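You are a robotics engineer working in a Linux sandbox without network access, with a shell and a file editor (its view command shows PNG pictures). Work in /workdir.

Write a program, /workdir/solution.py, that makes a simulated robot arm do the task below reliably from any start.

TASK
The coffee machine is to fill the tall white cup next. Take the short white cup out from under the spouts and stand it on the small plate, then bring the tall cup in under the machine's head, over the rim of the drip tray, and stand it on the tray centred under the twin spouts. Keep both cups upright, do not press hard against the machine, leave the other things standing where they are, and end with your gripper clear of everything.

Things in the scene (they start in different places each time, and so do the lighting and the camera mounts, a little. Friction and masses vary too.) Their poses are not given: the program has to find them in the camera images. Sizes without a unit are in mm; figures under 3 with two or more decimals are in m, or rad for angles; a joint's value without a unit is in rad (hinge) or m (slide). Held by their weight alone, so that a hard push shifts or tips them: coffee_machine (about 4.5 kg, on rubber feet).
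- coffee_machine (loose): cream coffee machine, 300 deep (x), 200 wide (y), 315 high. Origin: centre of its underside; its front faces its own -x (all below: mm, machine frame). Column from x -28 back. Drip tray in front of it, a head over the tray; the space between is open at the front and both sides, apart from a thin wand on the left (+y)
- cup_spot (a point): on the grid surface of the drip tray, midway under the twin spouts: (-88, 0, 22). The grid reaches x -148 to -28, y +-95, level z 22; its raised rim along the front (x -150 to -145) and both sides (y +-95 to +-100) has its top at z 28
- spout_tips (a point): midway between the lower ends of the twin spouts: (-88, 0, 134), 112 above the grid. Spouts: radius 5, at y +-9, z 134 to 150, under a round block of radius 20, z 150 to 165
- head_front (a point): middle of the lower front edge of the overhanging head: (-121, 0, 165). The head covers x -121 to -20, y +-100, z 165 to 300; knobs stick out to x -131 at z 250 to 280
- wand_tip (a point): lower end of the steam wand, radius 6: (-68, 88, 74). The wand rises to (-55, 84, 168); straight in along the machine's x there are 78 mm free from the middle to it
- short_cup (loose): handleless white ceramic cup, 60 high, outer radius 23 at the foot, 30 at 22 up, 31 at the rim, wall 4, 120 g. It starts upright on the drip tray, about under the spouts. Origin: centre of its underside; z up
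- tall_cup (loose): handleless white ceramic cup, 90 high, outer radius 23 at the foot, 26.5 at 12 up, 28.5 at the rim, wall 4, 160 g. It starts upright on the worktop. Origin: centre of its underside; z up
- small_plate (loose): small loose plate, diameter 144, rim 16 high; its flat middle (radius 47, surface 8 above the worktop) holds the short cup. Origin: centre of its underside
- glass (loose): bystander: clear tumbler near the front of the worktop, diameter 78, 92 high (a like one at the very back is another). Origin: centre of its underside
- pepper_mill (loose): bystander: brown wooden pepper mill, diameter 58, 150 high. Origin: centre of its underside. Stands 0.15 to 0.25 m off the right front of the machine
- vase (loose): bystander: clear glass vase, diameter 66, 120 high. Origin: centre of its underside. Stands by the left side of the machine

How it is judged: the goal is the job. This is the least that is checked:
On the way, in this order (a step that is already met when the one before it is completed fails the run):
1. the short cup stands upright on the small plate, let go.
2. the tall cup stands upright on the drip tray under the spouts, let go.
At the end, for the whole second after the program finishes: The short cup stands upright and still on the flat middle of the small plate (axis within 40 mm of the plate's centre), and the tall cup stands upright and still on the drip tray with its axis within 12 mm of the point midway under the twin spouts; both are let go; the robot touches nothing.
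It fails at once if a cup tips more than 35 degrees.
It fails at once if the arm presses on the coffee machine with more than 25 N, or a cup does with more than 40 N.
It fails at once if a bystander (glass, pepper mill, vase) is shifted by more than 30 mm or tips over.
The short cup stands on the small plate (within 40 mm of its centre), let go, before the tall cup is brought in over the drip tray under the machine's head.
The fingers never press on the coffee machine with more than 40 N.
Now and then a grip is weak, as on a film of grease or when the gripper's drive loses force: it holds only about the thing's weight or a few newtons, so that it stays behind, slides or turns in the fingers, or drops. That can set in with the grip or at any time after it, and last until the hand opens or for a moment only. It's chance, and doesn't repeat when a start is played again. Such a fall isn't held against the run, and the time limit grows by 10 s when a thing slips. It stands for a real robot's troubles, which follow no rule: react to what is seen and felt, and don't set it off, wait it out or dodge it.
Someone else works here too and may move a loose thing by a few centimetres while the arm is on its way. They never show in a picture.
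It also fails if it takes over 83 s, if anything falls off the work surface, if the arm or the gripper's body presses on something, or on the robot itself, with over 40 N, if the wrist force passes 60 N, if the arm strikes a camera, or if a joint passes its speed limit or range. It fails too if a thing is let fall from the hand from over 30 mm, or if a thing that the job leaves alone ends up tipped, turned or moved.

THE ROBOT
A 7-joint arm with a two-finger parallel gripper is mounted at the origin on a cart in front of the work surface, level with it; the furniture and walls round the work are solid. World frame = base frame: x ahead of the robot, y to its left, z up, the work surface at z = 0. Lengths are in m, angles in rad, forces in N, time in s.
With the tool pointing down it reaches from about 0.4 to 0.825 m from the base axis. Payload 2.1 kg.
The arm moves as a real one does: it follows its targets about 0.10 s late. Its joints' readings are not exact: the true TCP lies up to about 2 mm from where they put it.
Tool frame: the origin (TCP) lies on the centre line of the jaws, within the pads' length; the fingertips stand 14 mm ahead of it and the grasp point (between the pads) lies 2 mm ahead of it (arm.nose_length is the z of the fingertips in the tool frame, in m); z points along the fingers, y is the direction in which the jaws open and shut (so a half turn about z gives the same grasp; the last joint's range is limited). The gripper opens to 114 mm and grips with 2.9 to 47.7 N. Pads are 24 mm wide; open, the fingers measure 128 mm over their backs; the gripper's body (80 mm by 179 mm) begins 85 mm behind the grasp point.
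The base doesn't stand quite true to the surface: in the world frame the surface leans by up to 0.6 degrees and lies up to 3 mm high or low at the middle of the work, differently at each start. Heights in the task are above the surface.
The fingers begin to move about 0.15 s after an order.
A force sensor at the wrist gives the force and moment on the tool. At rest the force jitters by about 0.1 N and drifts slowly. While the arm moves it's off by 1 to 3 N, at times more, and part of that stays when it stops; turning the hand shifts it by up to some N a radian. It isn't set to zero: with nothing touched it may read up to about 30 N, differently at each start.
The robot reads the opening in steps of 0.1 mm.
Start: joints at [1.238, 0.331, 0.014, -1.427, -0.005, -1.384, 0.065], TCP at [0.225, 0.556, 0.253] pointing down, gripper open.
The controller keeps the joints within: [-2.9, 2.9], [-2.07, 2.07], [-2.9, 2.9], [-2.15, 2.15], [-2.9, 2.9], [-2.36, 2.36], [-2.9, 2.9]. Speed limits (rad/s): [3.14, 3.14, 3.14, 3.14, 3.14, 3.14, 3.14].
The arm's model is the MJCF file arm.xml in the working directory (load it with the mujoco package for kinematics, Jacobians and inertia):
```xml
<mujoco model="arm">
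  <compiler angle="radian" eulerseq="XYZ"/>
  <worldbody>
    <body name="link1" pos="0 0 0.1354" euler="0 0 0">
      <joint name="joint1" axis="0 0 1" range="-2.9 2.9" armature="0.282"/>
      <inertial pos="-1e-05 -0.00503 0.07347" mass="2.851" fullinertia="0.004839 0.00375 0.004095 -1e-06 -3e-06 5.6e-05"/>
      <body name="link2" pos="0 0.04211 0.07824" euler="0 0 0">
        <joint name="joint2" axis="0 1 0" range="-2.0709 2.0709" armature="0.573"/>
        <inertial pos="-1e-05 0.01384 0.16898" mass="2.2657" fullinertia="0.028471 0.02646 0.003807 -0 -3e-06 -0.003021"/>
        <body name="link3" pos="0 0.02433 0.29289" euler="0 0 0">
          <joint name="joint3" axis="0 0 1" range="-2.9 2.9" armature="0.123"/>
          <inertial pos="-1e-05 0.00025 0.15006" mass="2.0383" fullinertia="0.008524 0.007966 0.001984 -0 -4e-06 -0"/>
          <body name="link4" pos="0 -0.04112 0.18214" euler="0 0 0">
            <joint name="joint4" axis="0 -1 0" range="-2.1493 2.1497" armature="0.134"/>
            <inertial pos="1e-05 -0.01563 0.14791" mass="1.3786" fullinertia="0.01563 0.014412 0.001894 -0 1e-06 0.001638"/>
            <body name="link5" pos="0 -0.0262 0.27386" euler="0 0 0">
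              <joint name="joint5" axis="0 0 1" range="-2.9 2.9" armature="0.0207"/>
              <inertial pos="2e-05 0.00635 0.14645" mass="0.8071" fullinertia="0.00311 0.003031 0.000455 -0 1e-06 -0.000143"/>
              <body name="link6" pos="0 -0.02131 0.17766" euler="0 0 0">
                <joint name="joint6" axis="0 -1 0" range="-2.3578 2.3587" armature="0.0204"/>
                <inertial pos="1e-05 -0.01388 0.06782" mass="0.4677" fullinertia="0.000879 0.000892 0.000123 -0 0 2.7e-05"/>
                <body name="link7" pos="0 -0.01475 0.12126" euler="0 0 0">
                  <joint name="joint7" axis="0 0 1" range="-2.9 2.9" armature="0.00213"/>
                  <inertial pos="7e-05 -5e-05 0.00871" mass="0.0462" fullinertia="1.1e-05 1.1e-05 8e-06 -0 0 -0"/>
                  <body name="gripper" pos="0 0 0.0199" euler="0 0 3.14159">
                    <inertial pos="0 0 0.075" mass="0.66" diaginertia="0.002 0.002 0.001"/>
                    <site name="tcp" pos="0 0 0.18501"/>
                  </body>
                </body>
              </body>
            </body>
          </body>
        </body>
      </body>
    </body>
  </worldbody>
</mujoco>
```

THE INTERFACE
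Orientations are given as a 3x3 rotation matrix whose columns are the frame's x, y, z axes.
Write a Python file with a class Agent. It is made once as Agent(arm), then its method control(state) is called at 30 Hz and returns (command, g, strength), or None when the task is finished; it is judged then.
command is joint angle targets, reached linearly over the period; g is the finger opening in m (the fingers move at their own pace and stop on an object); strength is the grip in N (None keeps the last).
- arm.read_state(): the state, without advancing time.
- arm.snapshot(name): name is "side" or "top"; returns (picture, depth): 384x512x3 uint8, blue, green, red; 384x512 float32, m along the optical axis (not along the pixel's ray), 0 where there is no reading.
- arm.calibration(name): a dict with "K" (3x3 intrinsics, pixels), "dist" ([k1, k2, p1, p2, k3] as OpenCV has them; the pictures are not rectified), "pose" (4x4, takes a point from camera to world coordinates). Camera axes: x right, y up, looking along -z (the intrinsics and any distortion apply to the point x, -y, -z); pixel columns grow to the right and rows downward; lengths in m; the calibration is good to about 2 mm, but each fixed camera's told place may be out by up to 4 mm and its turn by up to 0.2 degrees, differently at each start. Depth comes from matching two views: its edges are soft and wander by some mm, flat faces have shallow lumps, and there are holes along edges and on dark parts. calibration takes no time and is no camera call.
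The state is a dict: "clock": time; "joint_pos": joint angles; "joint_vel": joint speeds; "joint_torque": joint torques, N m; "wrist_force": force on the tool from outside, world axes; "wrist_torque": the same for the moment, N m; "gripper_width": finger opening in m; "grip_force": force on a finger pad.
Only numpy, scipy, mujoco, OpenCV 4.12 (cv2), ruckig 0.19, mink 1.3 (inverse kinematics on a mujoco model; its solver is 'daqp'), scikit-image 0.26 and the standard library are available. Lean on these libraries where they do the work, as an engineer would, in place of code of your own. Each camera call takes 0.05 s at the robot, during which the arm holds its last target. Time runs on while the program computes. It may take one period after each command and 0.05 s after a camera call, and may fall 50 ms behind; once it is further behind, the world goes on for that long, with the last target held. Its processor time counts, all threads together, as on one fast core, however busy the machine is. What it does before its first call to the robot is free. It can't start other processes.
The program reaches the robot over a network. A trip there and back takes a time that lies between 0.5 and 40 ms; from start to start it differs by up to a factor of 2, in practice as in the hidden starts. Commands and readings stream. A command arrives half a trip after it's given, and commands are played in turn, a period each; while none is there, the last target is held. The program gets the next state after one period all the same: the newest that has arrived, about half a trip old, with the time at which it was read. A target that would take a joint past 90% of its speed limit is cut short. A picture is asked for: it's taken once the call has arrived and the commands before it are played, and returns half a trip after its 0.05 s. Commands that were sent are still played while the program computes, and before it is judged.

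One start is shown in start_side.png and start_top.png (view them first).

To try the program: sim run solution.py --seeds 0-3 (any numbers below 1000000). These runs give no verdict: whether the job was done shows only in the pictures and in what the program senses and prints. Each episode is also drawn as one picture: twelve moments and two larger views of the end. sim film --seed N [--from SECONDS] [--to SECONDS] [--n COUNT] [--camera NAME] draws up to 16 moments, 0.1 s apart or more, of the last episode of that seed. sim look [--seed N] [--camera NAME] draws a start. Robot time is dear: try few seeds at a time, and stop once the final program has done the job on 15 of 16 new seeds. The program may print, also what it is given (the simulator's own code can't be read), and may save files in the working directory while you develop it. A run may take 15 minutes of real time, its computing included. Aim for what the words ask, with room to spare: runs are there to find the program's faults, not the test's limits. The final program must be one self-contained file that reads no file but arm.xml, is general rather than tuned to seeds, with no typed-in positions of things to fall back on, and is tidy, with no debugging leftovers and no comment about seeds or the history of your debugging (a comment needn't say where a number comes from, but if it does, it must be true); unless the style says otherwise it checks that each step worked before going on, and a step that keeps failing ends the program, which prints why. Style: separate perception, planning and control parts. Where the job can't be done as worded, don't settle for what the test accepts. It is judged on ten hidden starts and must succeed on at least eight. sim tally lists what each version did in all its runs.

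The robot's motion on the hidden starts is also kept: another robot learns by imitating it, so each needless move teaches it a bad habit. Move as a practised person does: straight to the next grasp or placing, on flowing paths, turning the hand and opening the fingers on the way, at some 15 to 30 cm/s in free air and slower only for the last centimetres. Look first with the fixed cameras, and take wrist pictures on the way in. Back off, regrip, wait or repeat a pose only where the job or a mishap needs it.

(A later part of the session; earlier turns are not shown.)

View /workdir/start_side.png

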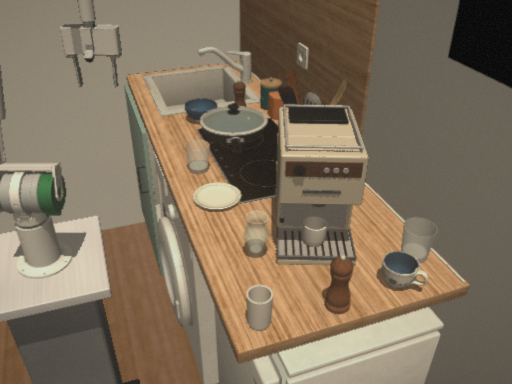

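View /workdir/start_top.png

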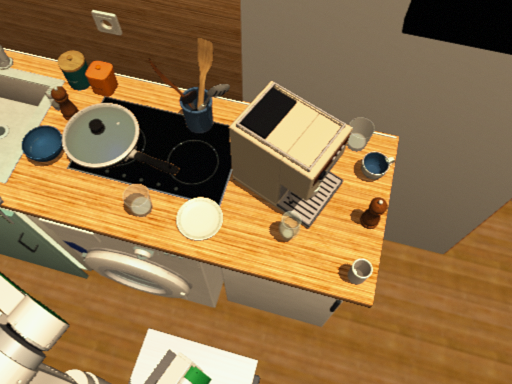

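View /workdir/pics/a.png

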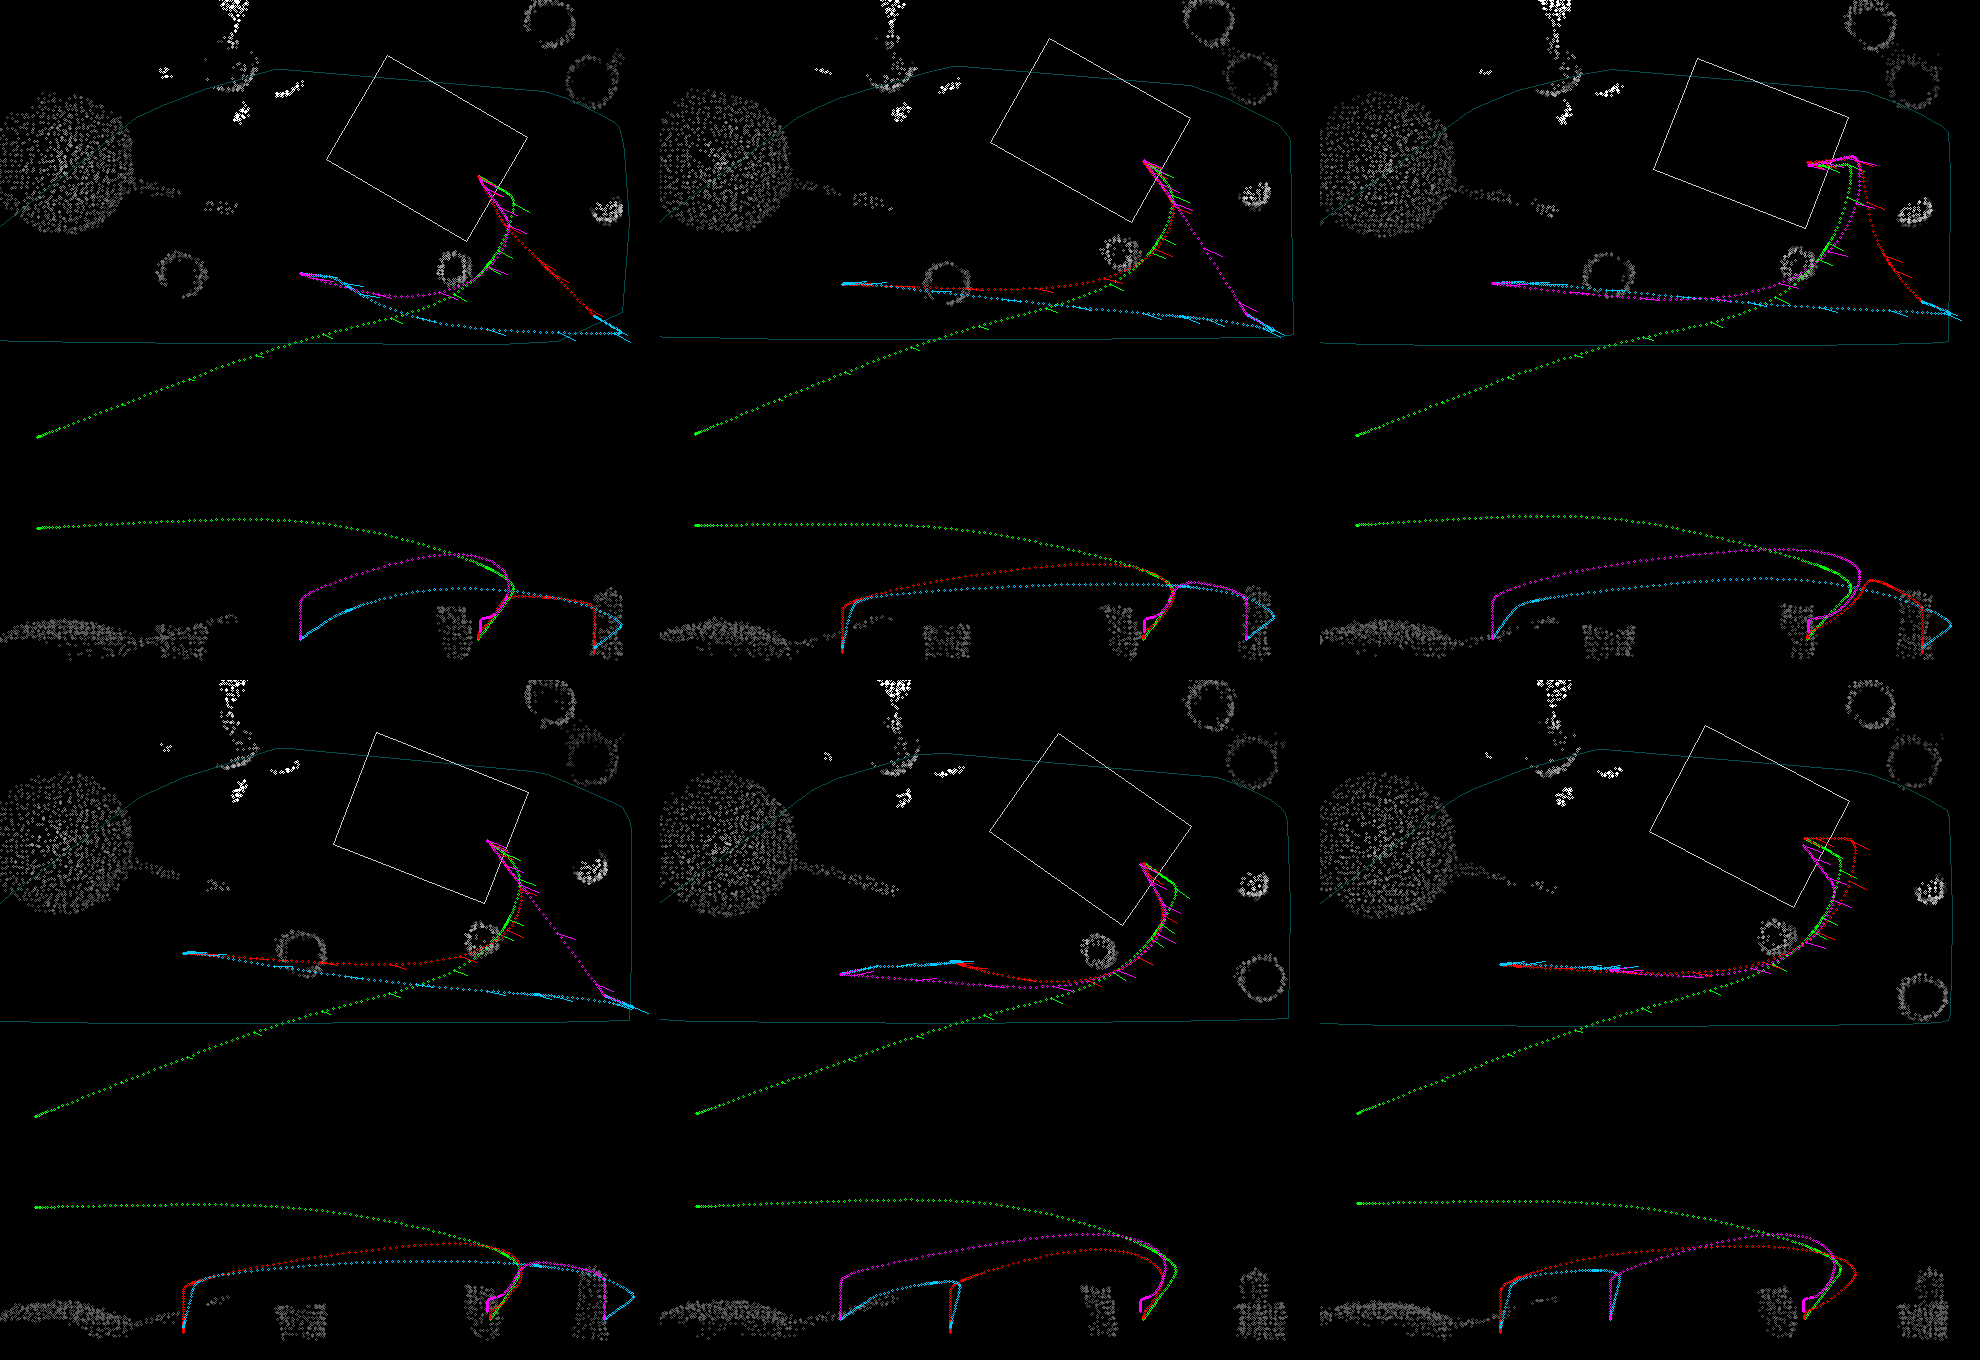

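```bash
cd /workdir; python - <<'E'
s=open('src/b_perc.py').read()
s=s.replace('''        points = np.vstack([points, kept, kept])
        keys = np.floor(points / (9 * MM)).astype(np.int64) @ [1 << 20, 1 << 10, 1]
        _, first, count = np.unique(keys, return_index=True, return_counts=True)
        self.clutter = points[first[count > 1]]
        self.clutter_tree = cKDTree(self.clutter, balanced_tree=False)
''','''        points = np.vstack([points, kept, kept])
        keys = np.floor(points / (9 * MM)).astype(np.int64) @ [1 << 20, 1 << 10, 1]
        _, first, count = np.unique(keys, return_index=True, return_counts=True)
        points = points[first[count > 1]]
        neighbours = cKDTree(points, balanced_tree=False).query(points, [4], distance_upper_bound=0.016)[0]
        self.clutter = points[np.isfinite(neighbours[:, 0])]
        self.clutter_tree = cKDTree(self.clutter + [0, 0, SHAVED], balanced_tree=False)
        self.footprint_tree = cKDTree(self.clutter[:, :2], balanced_tree=False)
''').replace("        self.clutter_tree = None\n","        self.clutter_tree = self.footprint_tree = None\n")
s=s.replace('''    """Height of a cup's rim; the soft depth shaves about 6 mm off it."""
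    return np.percentile(points[:, 2], 98) + 6 * MM''','''    return np.percentile(points[:, 2], 98) + SHAVED''')
s=s.replace("are looked for\n","are looked for\nSHAVED = 6 * MM             # about what the soft depth takes off the top of a thin thing\n")
open('src/b_perc.py','w').write(s)
s=open('src/c_plan.py').read()
s=s.replace("(centres[near] - scene.clutter[index]) / (distance[:, None] + 1e-9)","(centres[near] - scene.clutter_tree.data[index]) / distance[:, None]")
s=s.replace('''            shapes = [(0.08, left, rise, power) for left in (-0.04, 0, 0.025, 0.05)
                      for rise, power in ((0.04, 3), (0.06, 3), (0.06, 1.5))]
''','''            climbs = ((0.04, 3.5), (0.055, 4)) if hand.cup is TALL else ((0.04, 2), (0.06, 3), (0.06, 1.5))
            shapes = [(0.08, left, *climb) for left in (-0.04, 0, 0.025, 0.05) for climb in climbs]
''')
s=s.replace('''        costs += 1e-5 * np.arange(costs.shape[1])
''','''        costs += 0.2 * np.linalg.norm(legs[:, :, -1, :2] - self.scene.worktop.min(0) * [1, 0] - legs[:, :, -1, :2] * [0, 1], axis=2) * 0.1
''') if 0 else s.replace('''        costs += 1e-5 * np.arange(costs.shape[1])
''','''        costs += 0.03 * legs[:, :, -1, 0]       # other things being equal, head for the open front
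''')
s=s.replace('''    def short_path(''','''    def vantage(self, pose, q, target):
        """The nearest roomy pose for the empty hand from which it leaves the target in sight."""
        offsets = np.array([(-back, left, up) for back in (0.01, 0.05) for left in (0, 0.05, 0.1, 0.15, -0.06)
                            for up in (0.02, 0.06, 0.1, 0.15, 0.22)])
        offsets = offsets[np.argsort(np.linalg.norm(offsets, axis=1))]
        poses = pose + np.c_[offsets @ yaw_matrix(pose[3]).T, np.zeros((len(offsets), 2))]
        poses = poses[self.strain(poses, Hand())[0] < 0.02]
        for candidate in poses:
            if self.in_sight(target, self.robot.solve(candidate, q, steps=5), candidate, Hand()):
                return candidate
        return poses[-1] if len(poses) else pose

    def short_path(''')
open('src/c_plan.py','w').write(s)
E
cat > src/d_ctrl.py <<'E'
# =========================================================================== control

GRIP = 25.0             # N
BUMP, LANDING = 10.0, 3.0   # N: rises of the wrist force that mean a collision, and a cup touching down
ATTEMPTS = 4


class Interrupted(Exception):
    """The present transfer of a cup has to be started afresh."""


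class Agent:
    """Runs the task as a generator that yields one command per control period."""

    def __init__(self, arm):
        self.arm = arm
        self.robot = Robot()
        self.scene = Scene({name: arm.calibration(name) for name in ("side", "top")})
        self.planner = Planner(self.robot, self.scene)
        self.state = self.command = self.pose = None
        self.hand, self.finger_target = Hand(), OPEN
        self.held_width = None
        self.forces = deque(maxlen=12)
        self.steps = self.run()

    def control(self, state):
        self.state = state
        self.forces.append(state["wrist_force"])
        try:
            return next(self.steps, None)
        except StepFailed as failure:
            print(f"Giving up: {failure}.")
            return None

    # ---- sensing

    def pictures(self):
        shots = {name: self.arm.snapshot(name) for name in self.scene.cameras}
        self.state = self.arm.read_state()
        return shots, self.robot.spheres(self.state["joint_pos"], self.state["gripper_width"])

    def look(self):
        """Bring the scene up to date. Returns the cups that were seen standing."""
        shots, spheres = self.pictures()
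        for name, shot in shots.items():
            self.scene.see(name, shot, spheres)
        self.scene.find_machine()
        self.scene.find_plate()
        seen = [cup for cup in self.scene.cups if cup is not self.hand.cup and self.scene.find_cup(cup)]
        self.scene.update_clutter(self.hand.foot_at(self.measured_pose()) if self.hand.cup else None)
        return seen

    def measured_pose(self):
        return self.robot.pose(self.state["joint_pos"])

    def force_rise(self):
        """The change of the wrist force over the last quarter second or so; its offset drops out."""
        forces = np.array(self.forces)
        return forces[-1] - np.median(forces[:6], axis=0)

    # ---- moving

    def go(self, pose):
        self.pose = np.array(pose)
        self.command = self.robot.solve(pose, self.command)
        return self.command, self.finger_target, GRIP

    def wait(self, done, timeout):
        """Hold still until done() or the timeout; returns whether it was done."""
        deadline = self.state["clock"] + timeout
        while not done():
            if self.state["clock"] > deadline:
                return False
            yield self.go(self.pose)
        return True

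    def follow(self, path, on_look=None, landing=None):
        """Follow a path. Returns "end", "landed", or "moved" when a look calls for a new path."""
        for index in range(len(path.poses)):
            yield self.go(path.poses[index])
            rise = self.force_rise()
            if landing is not None and rise[2] > LANDING and self.near(landing):
                return "landed"
            if np.linalg.norm(rise) > BUMP:
                for back in path.poses[max(index - 12, 0):max(index - 3, 1)][::-1]:
                    yield self.go(back)
                raise Interrupted("the hand bumped into something")
            if self.hand.cup and self.state["gripper_width"] < self.held_width - 6 * MM:
                raise Interrupted(f"the {self.hand.cup.name} was lost")
            if index == path.look:
                shift = on_look()
                if np.linalg.norm(shift * POSE_SCALE) > 12 * MM:
                    return "moved"
                path.shift_end(index, shift)
        return "end"

    def near(self, pose):
        return np.linalg.norm((self.measured_pose() - pose)[:2]) < 6 * MM

    # ---- the steps of a transfer

    def destination(self, cup):
        return self.scene.plate if cup is SHORT else self.scene.machine.cup_spot

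    def miss(self, cup):
        return np.linalg.norm((self.scene.cups[cup] - self.destination(cup))[:2])

    def reach(self, cup, head):
        """Bring the open fingers round the cup."""
        scene, planner = self.scene, self.planner
        watch = scene.cups[cup] + cup.outline()[8:]
        for _ in range(ATTEMPTS):
            grasp = planner.grasp(cup, self.destination(cup), scene.machine.yaw)

            def on_look():
                if cup not in self.look():
                    raise Interrupted(f"the {cup.name} is not where it was")
                return Hand.holding(cup).pose_for(scene.cups[cup], *grasp[3:]) - grasp

            path = planner.path(self.command, head, planner.way_out(grasp, self.hand)[::-1], self.hand, watch=watch)
            if len(head) > 1:
                yield from self.released()
            if (yield from self.follow(path, on_look)) == "end":
                return
            head, watch = self.pose[None], None

    def released(self):
        if not (yield from self.wait(lambda: self.state["gripper_width"] > 0.072, 1.5)):
            raise StepFailed("the fingers do not open")

    def carry(self, cup):
        """Close the fingers on the cup, take it to its destination and let go of it there."""
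        scene, planner, hand = self.scene, self.planner, Hand.holding(cup)
        self.finger_target = 0.0
        yield self.go(self.pose)
        head = planner.way_out(self.pose, hand)
        goal = planner.best_pose(self.destination(cup), hand, self.pose[4:], self.pose[3])
        if cup is SHORT:
            turn = np.arange(12) * np.pi / 6
            watch = scene.plate + PLATE_RADIUS * np.c_[np.cos(turn), np.sin(turn), 0 * turn]
        else:
            watch = scene.machine.origin + np.array([[-0.1, 0.11, 0.2], [0.1, 0.11, 0.2]]) @ scene.machine.axes.T
        path = planner.path(self.command, head, planner.way_out(goal, hand)[::-1], hand, True, watch, 0.15 if cup is TALL else 0.09)
        gripped = yield from self.wait(lambda: self.state["grip_force"] > 0.8 * GRIP, 1.0)
        if abs(self.state["gripper_width"] - hand.opening) > 4 * MM:
            raise Interrupted(f"the fingers did not close on the {cup.name}")
        self.hand, self.held_width = hand, self.state["gripper_width"]

        def on_look():
            self.look()
            pose = self.measured_pose()
            seen = scene.find_held_cup(cup, hand.foot_at(pose), pose[:3], hand_axes(pose))
            if seen is not None:
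                foot = yaw_matrix(pose[3]).T @ (seen - pose[:3])
                print("held", cup.name, np.round((foot - hand.foot) * 1e3, 1))
                hand.foot[:2] = foot[:2]
            return hand.pose_for(self.destination(cup), *goal[3:]) - goal

        while True:
            outcome = yield from self.follow(path, on_look, goal)
            if outcome != "moved":
                break
            goal = planner.best_pose(self.destination(cup), hand, self.pose[4:], self.pose[3])
            path = planner.path(self.command, self.pose[None], planner.way_out(goal, hand)[::-1], hand, True)
        print(outcome, np.round((hand.foot_at(self.measured_pose()) - self.destination(cup)) * 1e3, 1))
        self.pose = self.measured_pose()
        scene.cups[cup] = self.destination(cup).copy()
        self.hand, self.finger_target = Hand(), OPEN
        yield self.go(self.pose)

    def withdraw(self, cup):
        head = self.planner.way_out(self.pose, self.hand)
        vantage = self.planner.vantage(head[-1], self.command, self.scene.cups[cup] + cup.outline()[8:])
        path = self.planner.path(self.command, head, vantage[None], self.hand)
        yield from self.released()
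        yield from self.follow(path)

    def run(self):
        self.command = self.state["joint_pos"].copy()
        self.robot.surface = self.scene.survey(*self.pictures())
        self.pose = self.robot.pose(self.command)
        head = self.pose[None]
        try:
            for cup in (SHORT, TALL):
                yield from self.reach(cup, head)
                yield from self.carry(cup)
                head = self.planner.way_out(self.pose, self.hand)
            yield from self.withdraw(TALL)
        except Interrupted as e:
            print("interrupted", e)
            yield from self.wait(lambda: False, 1.0)
        print([c.name for c in self.look()], self.miss(SHORT), self.miss(TALL))
E
sed -i 's/^from dataclasses import dataclass/from collections import deque\nfrom dataclasses import dataclass/' src/a_model.py
python - <<'E'
s=open('/workdir/src/d_ctrl.py').read()
s=s.replace("rise[2] > LANDING and self.near(landing)","rise[2] > LANDING and self.near(path.poses[-1])").replace("self.near(pose)","self.near(pose)")
open('/workdir/src/d_ctrl.py','w').write(s)
E
cat > dev/logwrap.py <<'E'


import pickle as _pk, os as _os, time as _t
_Base = Agent
class Agent(_Base):
    def __init__(s, arm):
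        super().__init__(arm); s._log = []; s._shots = []
    def pictures(s):
        r = super().pictures(); s._shots.append((s.state, r[0])); return r
    def look(s, *a, **k):
        sc = s.scene; old = (sc.machine.place.copy(), sc.plate.copy(), sc.cups[SHORT].copy(), sc.cups[TALL].copy())
        r = super().look(*a, **k); f = lambda v: np.round(v * 1e3).astype(int)
        print('%.1f look' % s.state['clock'], [c.name for c in r], 'dM', f(sc.machine.place - old[0]), 'dP', f(sc.plate - old[1])[:2], 'dS', f(sc.cups[SHORT] - old[2])[:2], 'dT', f(sc.cups[TALL] - old[3])[:2])
        return r
    def control(s, st):
        try: r = super().control(st)
        except Exception:
            import traceback; print(traceback.format_exc()); r = None
        s._log.append((st, None if s.pose is None else s.pose.copy(), s.robot.pose(st['joint_pos']), s.finger_target, s.hand.cup and s.hand.cup.name))
        if r is None:
            name = '/workdir/logs/%d.pkl' % (_t.time() * 1e3 % 1e9); print('log', name)
            _pk.dump((s._log, s._shots, {n: s.arm.calibration(n) for n in ('side', 'top')}), open(name, 'wb'))
        return r
E
cat > build.sh <<'E'
cd /workdir; cat src/a_model.py src/b_perc.py src/c_plan.py src/d_ctrl.py > solution.py; cat solution.py dev/logwrap.py > dev/logged.py
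E
mkdir -p logs; sh build.sh; OMP_NUM_THREADS=1 python dev/t_plan.py | cut -c1-120 | awk '/seed|carry/'; sim run dev/logged.py --seeds 0
```

```text
seed 0
  carry  cpu 0.01+0.02 T 3.8 len 0.41 gap 16 mach/clut [0, 41] zmax 0.13 look@0.17 hd/pitch [-12.  40.] qv 0.5 q4 -1.64 
  carry  cpu 0.03+0.03 T 4.4 len 0.64 gap 8 mach/clut [-9, 24] zmax 0.21 look@None hd/pitch [ 7. 36.] qv 0.6 q4 -1.98 q5
seed 1
  carry  cpu 0.01+0.02 T 3.8 len 0.41 gap 16 mach/clut [0, 25] zmax 0.13 look@0.17 hd/pitch [ 0. 40.] qv 0.4 q4 -1.60 q5
  carry  cpu 0.03+0.03 T 4.2 len 0.60 gap 8 mach/clut [-9, 22] zmax 0.17 look@None hd/pitch [ 7. 39.] qv 0.6 q4 -1.95 q5
seed 2
  carry  cpu 0.03+0.07 T 5.1 len 0.84 gap 16 mach/clut [0, 22] zmax 0.19 look@0.1 hd/pitch [36. 44.] qv 0.6 q4 -1.99 q5 
  carry  cpu 0.05+0.03 T 3.5 len 0.42 gap 9 mach/clut [-9, 18] zmax 0.15 look@None hd/pitch [ 0. 39.] qv 0.5 q4 -1.65 q5
seed 3
  carry  cpu 0.02+0.03 T 3.6 len 0.38 gap 15 mach/clut [0, 31] zmax 0.13 look@0.18 hd/pitch [ 0. 40.] qv 0.4 q4 -1.42 q5
  carry  cpu 0.04+0.06 T 5.1 len 0.87 gap 8 mach/clut [-9, 26] zmax 0.21 look@None hd/pitch [ 7. 36.] qv 0.7 q4 -2.00 q5
seed 4
  carry  cpu 0.02+0.03 T 3.7 len 0.41 gap 15 mach/clut [0, 22] zmax 0.13 look@0.19 hd/pitch [-12.  40.] qv 0.4 q4 -1.48 
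  carry  cpu 0.05+0.09 T 5.4 len 0.88 gap 5 mach/clut [-9, 21] zmax 0.22 look@None hd/pitch [-7. 39.] qv 0.6 q4 -1.98 q5
seed 5
  carry  cpu 0.02+0.03 T 3.7 len 0.39 gap 13 mach/clut [0, 21] zmax 0.13 look@0.13 hd/pitch [-12.  44.] qv 0.5 q4 -1.66 
  carry  cpu 0.04+0.07 T 5.1 len 0.84 gap 9 mach/clut [-9, 2] zmax 0.21 look@None hd/pitch [ 0. 36.] qv 0.7 q4 -1.98 q5 
seed 6
  carry  cpu 0.02+0.09 T 5.2 len 0.85 gap 14 mach/clut [0, 12] zmax 0.19 look@0.1 hd/pitch [24. 44.] qv 0.6 q4 -1.97 q5 
  carry  cpu 0.04+0.03 T 3.6 len 0.43 gap 9 mach/clut [-9, 15] zmax 0.15 look@None hd/pitch [ 0. 39.] qv 0.5 q4 -1.48 q5
seed 7
  carry  cpu 0.03+0.06 T 4.5 len 0.64 gap 16 mach/clut [0, 22] zmax 0.18 look@0.1 hd/pitch [36. 44.] qv 0.6 q4 -2.00 q5 
  carry  cpu 0.05+0.06 T 5.0 len 0.83 gap 8 mach/clut [-9, 22] zmax 0.21 look@None hd/pitch [ 7. 39.] qv 0.7 q4 -2.00 q5
seed 8
  carry  cpu 0.02+0.03 T 3.7 len 0.39 gap 14 mach/clut [0, 35] zmax 0.13 look@0.17 hd/pitch [ 0. 40.] qv 0.4 q4 -1.53 q5
  carry  cpu 0.04+0.07 T 5.0 len 0.84 gap 8 mach/clut [-9, 24] zmax 0.21 look@None hd/pitch [ 7. 36.] qv 0.6 q4 -1.98 q5
seed 9
  carry  cpu 0.02+0.03 T 3.6 len 0.39 gap 14 mach/clut [0, 20] zmax 0.14 look@0.18 hd/pitch [ 0. 40.] qv 0.4 q4 -1.44 q5
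  carry  cpu 0.05+0.08 T 5.2 len 0.87 gap 9 mach/clut [-9, 23] zmax 0.22 look@None hd/pitch [ 0. 36.] qv 0.6 q4 -1.97 q5
seed 10
  carry  cpu 0.02+0.03 T 4.6 len 0.63 gap 15 mach/clut [0, 21] zmax 0.17 look@0.26 hd/pitch [36. 40.] qv 0.6 q4 -1.98 q5
  carry  cpu 0.04+0.05 T 5.1 len 0.85 gap 8 mach/clut [-9, 20] zmax 0.21 look@None hd/pitch [ 7. 36.] qv 0.6 q4 -1.98 q5
seed 11
  carry  cpu 0.03+0.07 T 5.3 len 0.85 gap 14 mach/clut [0, 17] zmax 0.19 look@0.1 hd/pitch [36. 40.] qv 0.6 q4 -1.99 q5 
  carry  cpu 0.03+0.03 T 4.4 len 0.68 gap 8 mach/clut [-9, 23] zmax 0.21 look@None hd/pitch [ 7. 36.] qv 0.6 q4 -1.90 q5
seed 0: ran (21.55 s, 0.25 s of it while the program computed)
  peaks (forces smoothed over 0.04 s; joint_speed as a share of its limit): {'wrist_N': 3.22, 'joint_speed': 0.4}
  printed:
    3.8 look ['short cup', 'tall cup'] dM [ 0 -1  2] dP [4 0] dS [ 2 -1] dT [2 1]
    7.5 look ['tall cup'] dM [ 1  0 -4] dP [-4  0] dS [0 0] dT [1 0]
    held short cup [ 1.1  0.3 -2.9]
    landed [0.5 0.2 2. ]
    12.2 look ['short cup', 'tall cup'] dM [0 0 5] dP [0 0] dS [1 0] dT [0 0]
    16.3 look ['short cup'] dM [  0   0 -14] dP [4 0] dS [0 0] dT [0 0]
    held tall cup [ 0.9 -1.7 -0.7]
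    landed [ 1.2 -0.1  0.1]
    20.2 look ['short cup', 'tall cup'] dM [ 0 -1 15] dP [0 0] dS [-4  0] dT [0 0]
    ['short cup', 'tall cup'] 0.006657320967999921 0.0019747427560672655
    log /workdir/logs/226354388.pkl
seed 0 drawn, picture: /workdir/pics/film_14_0.png
1 run
```

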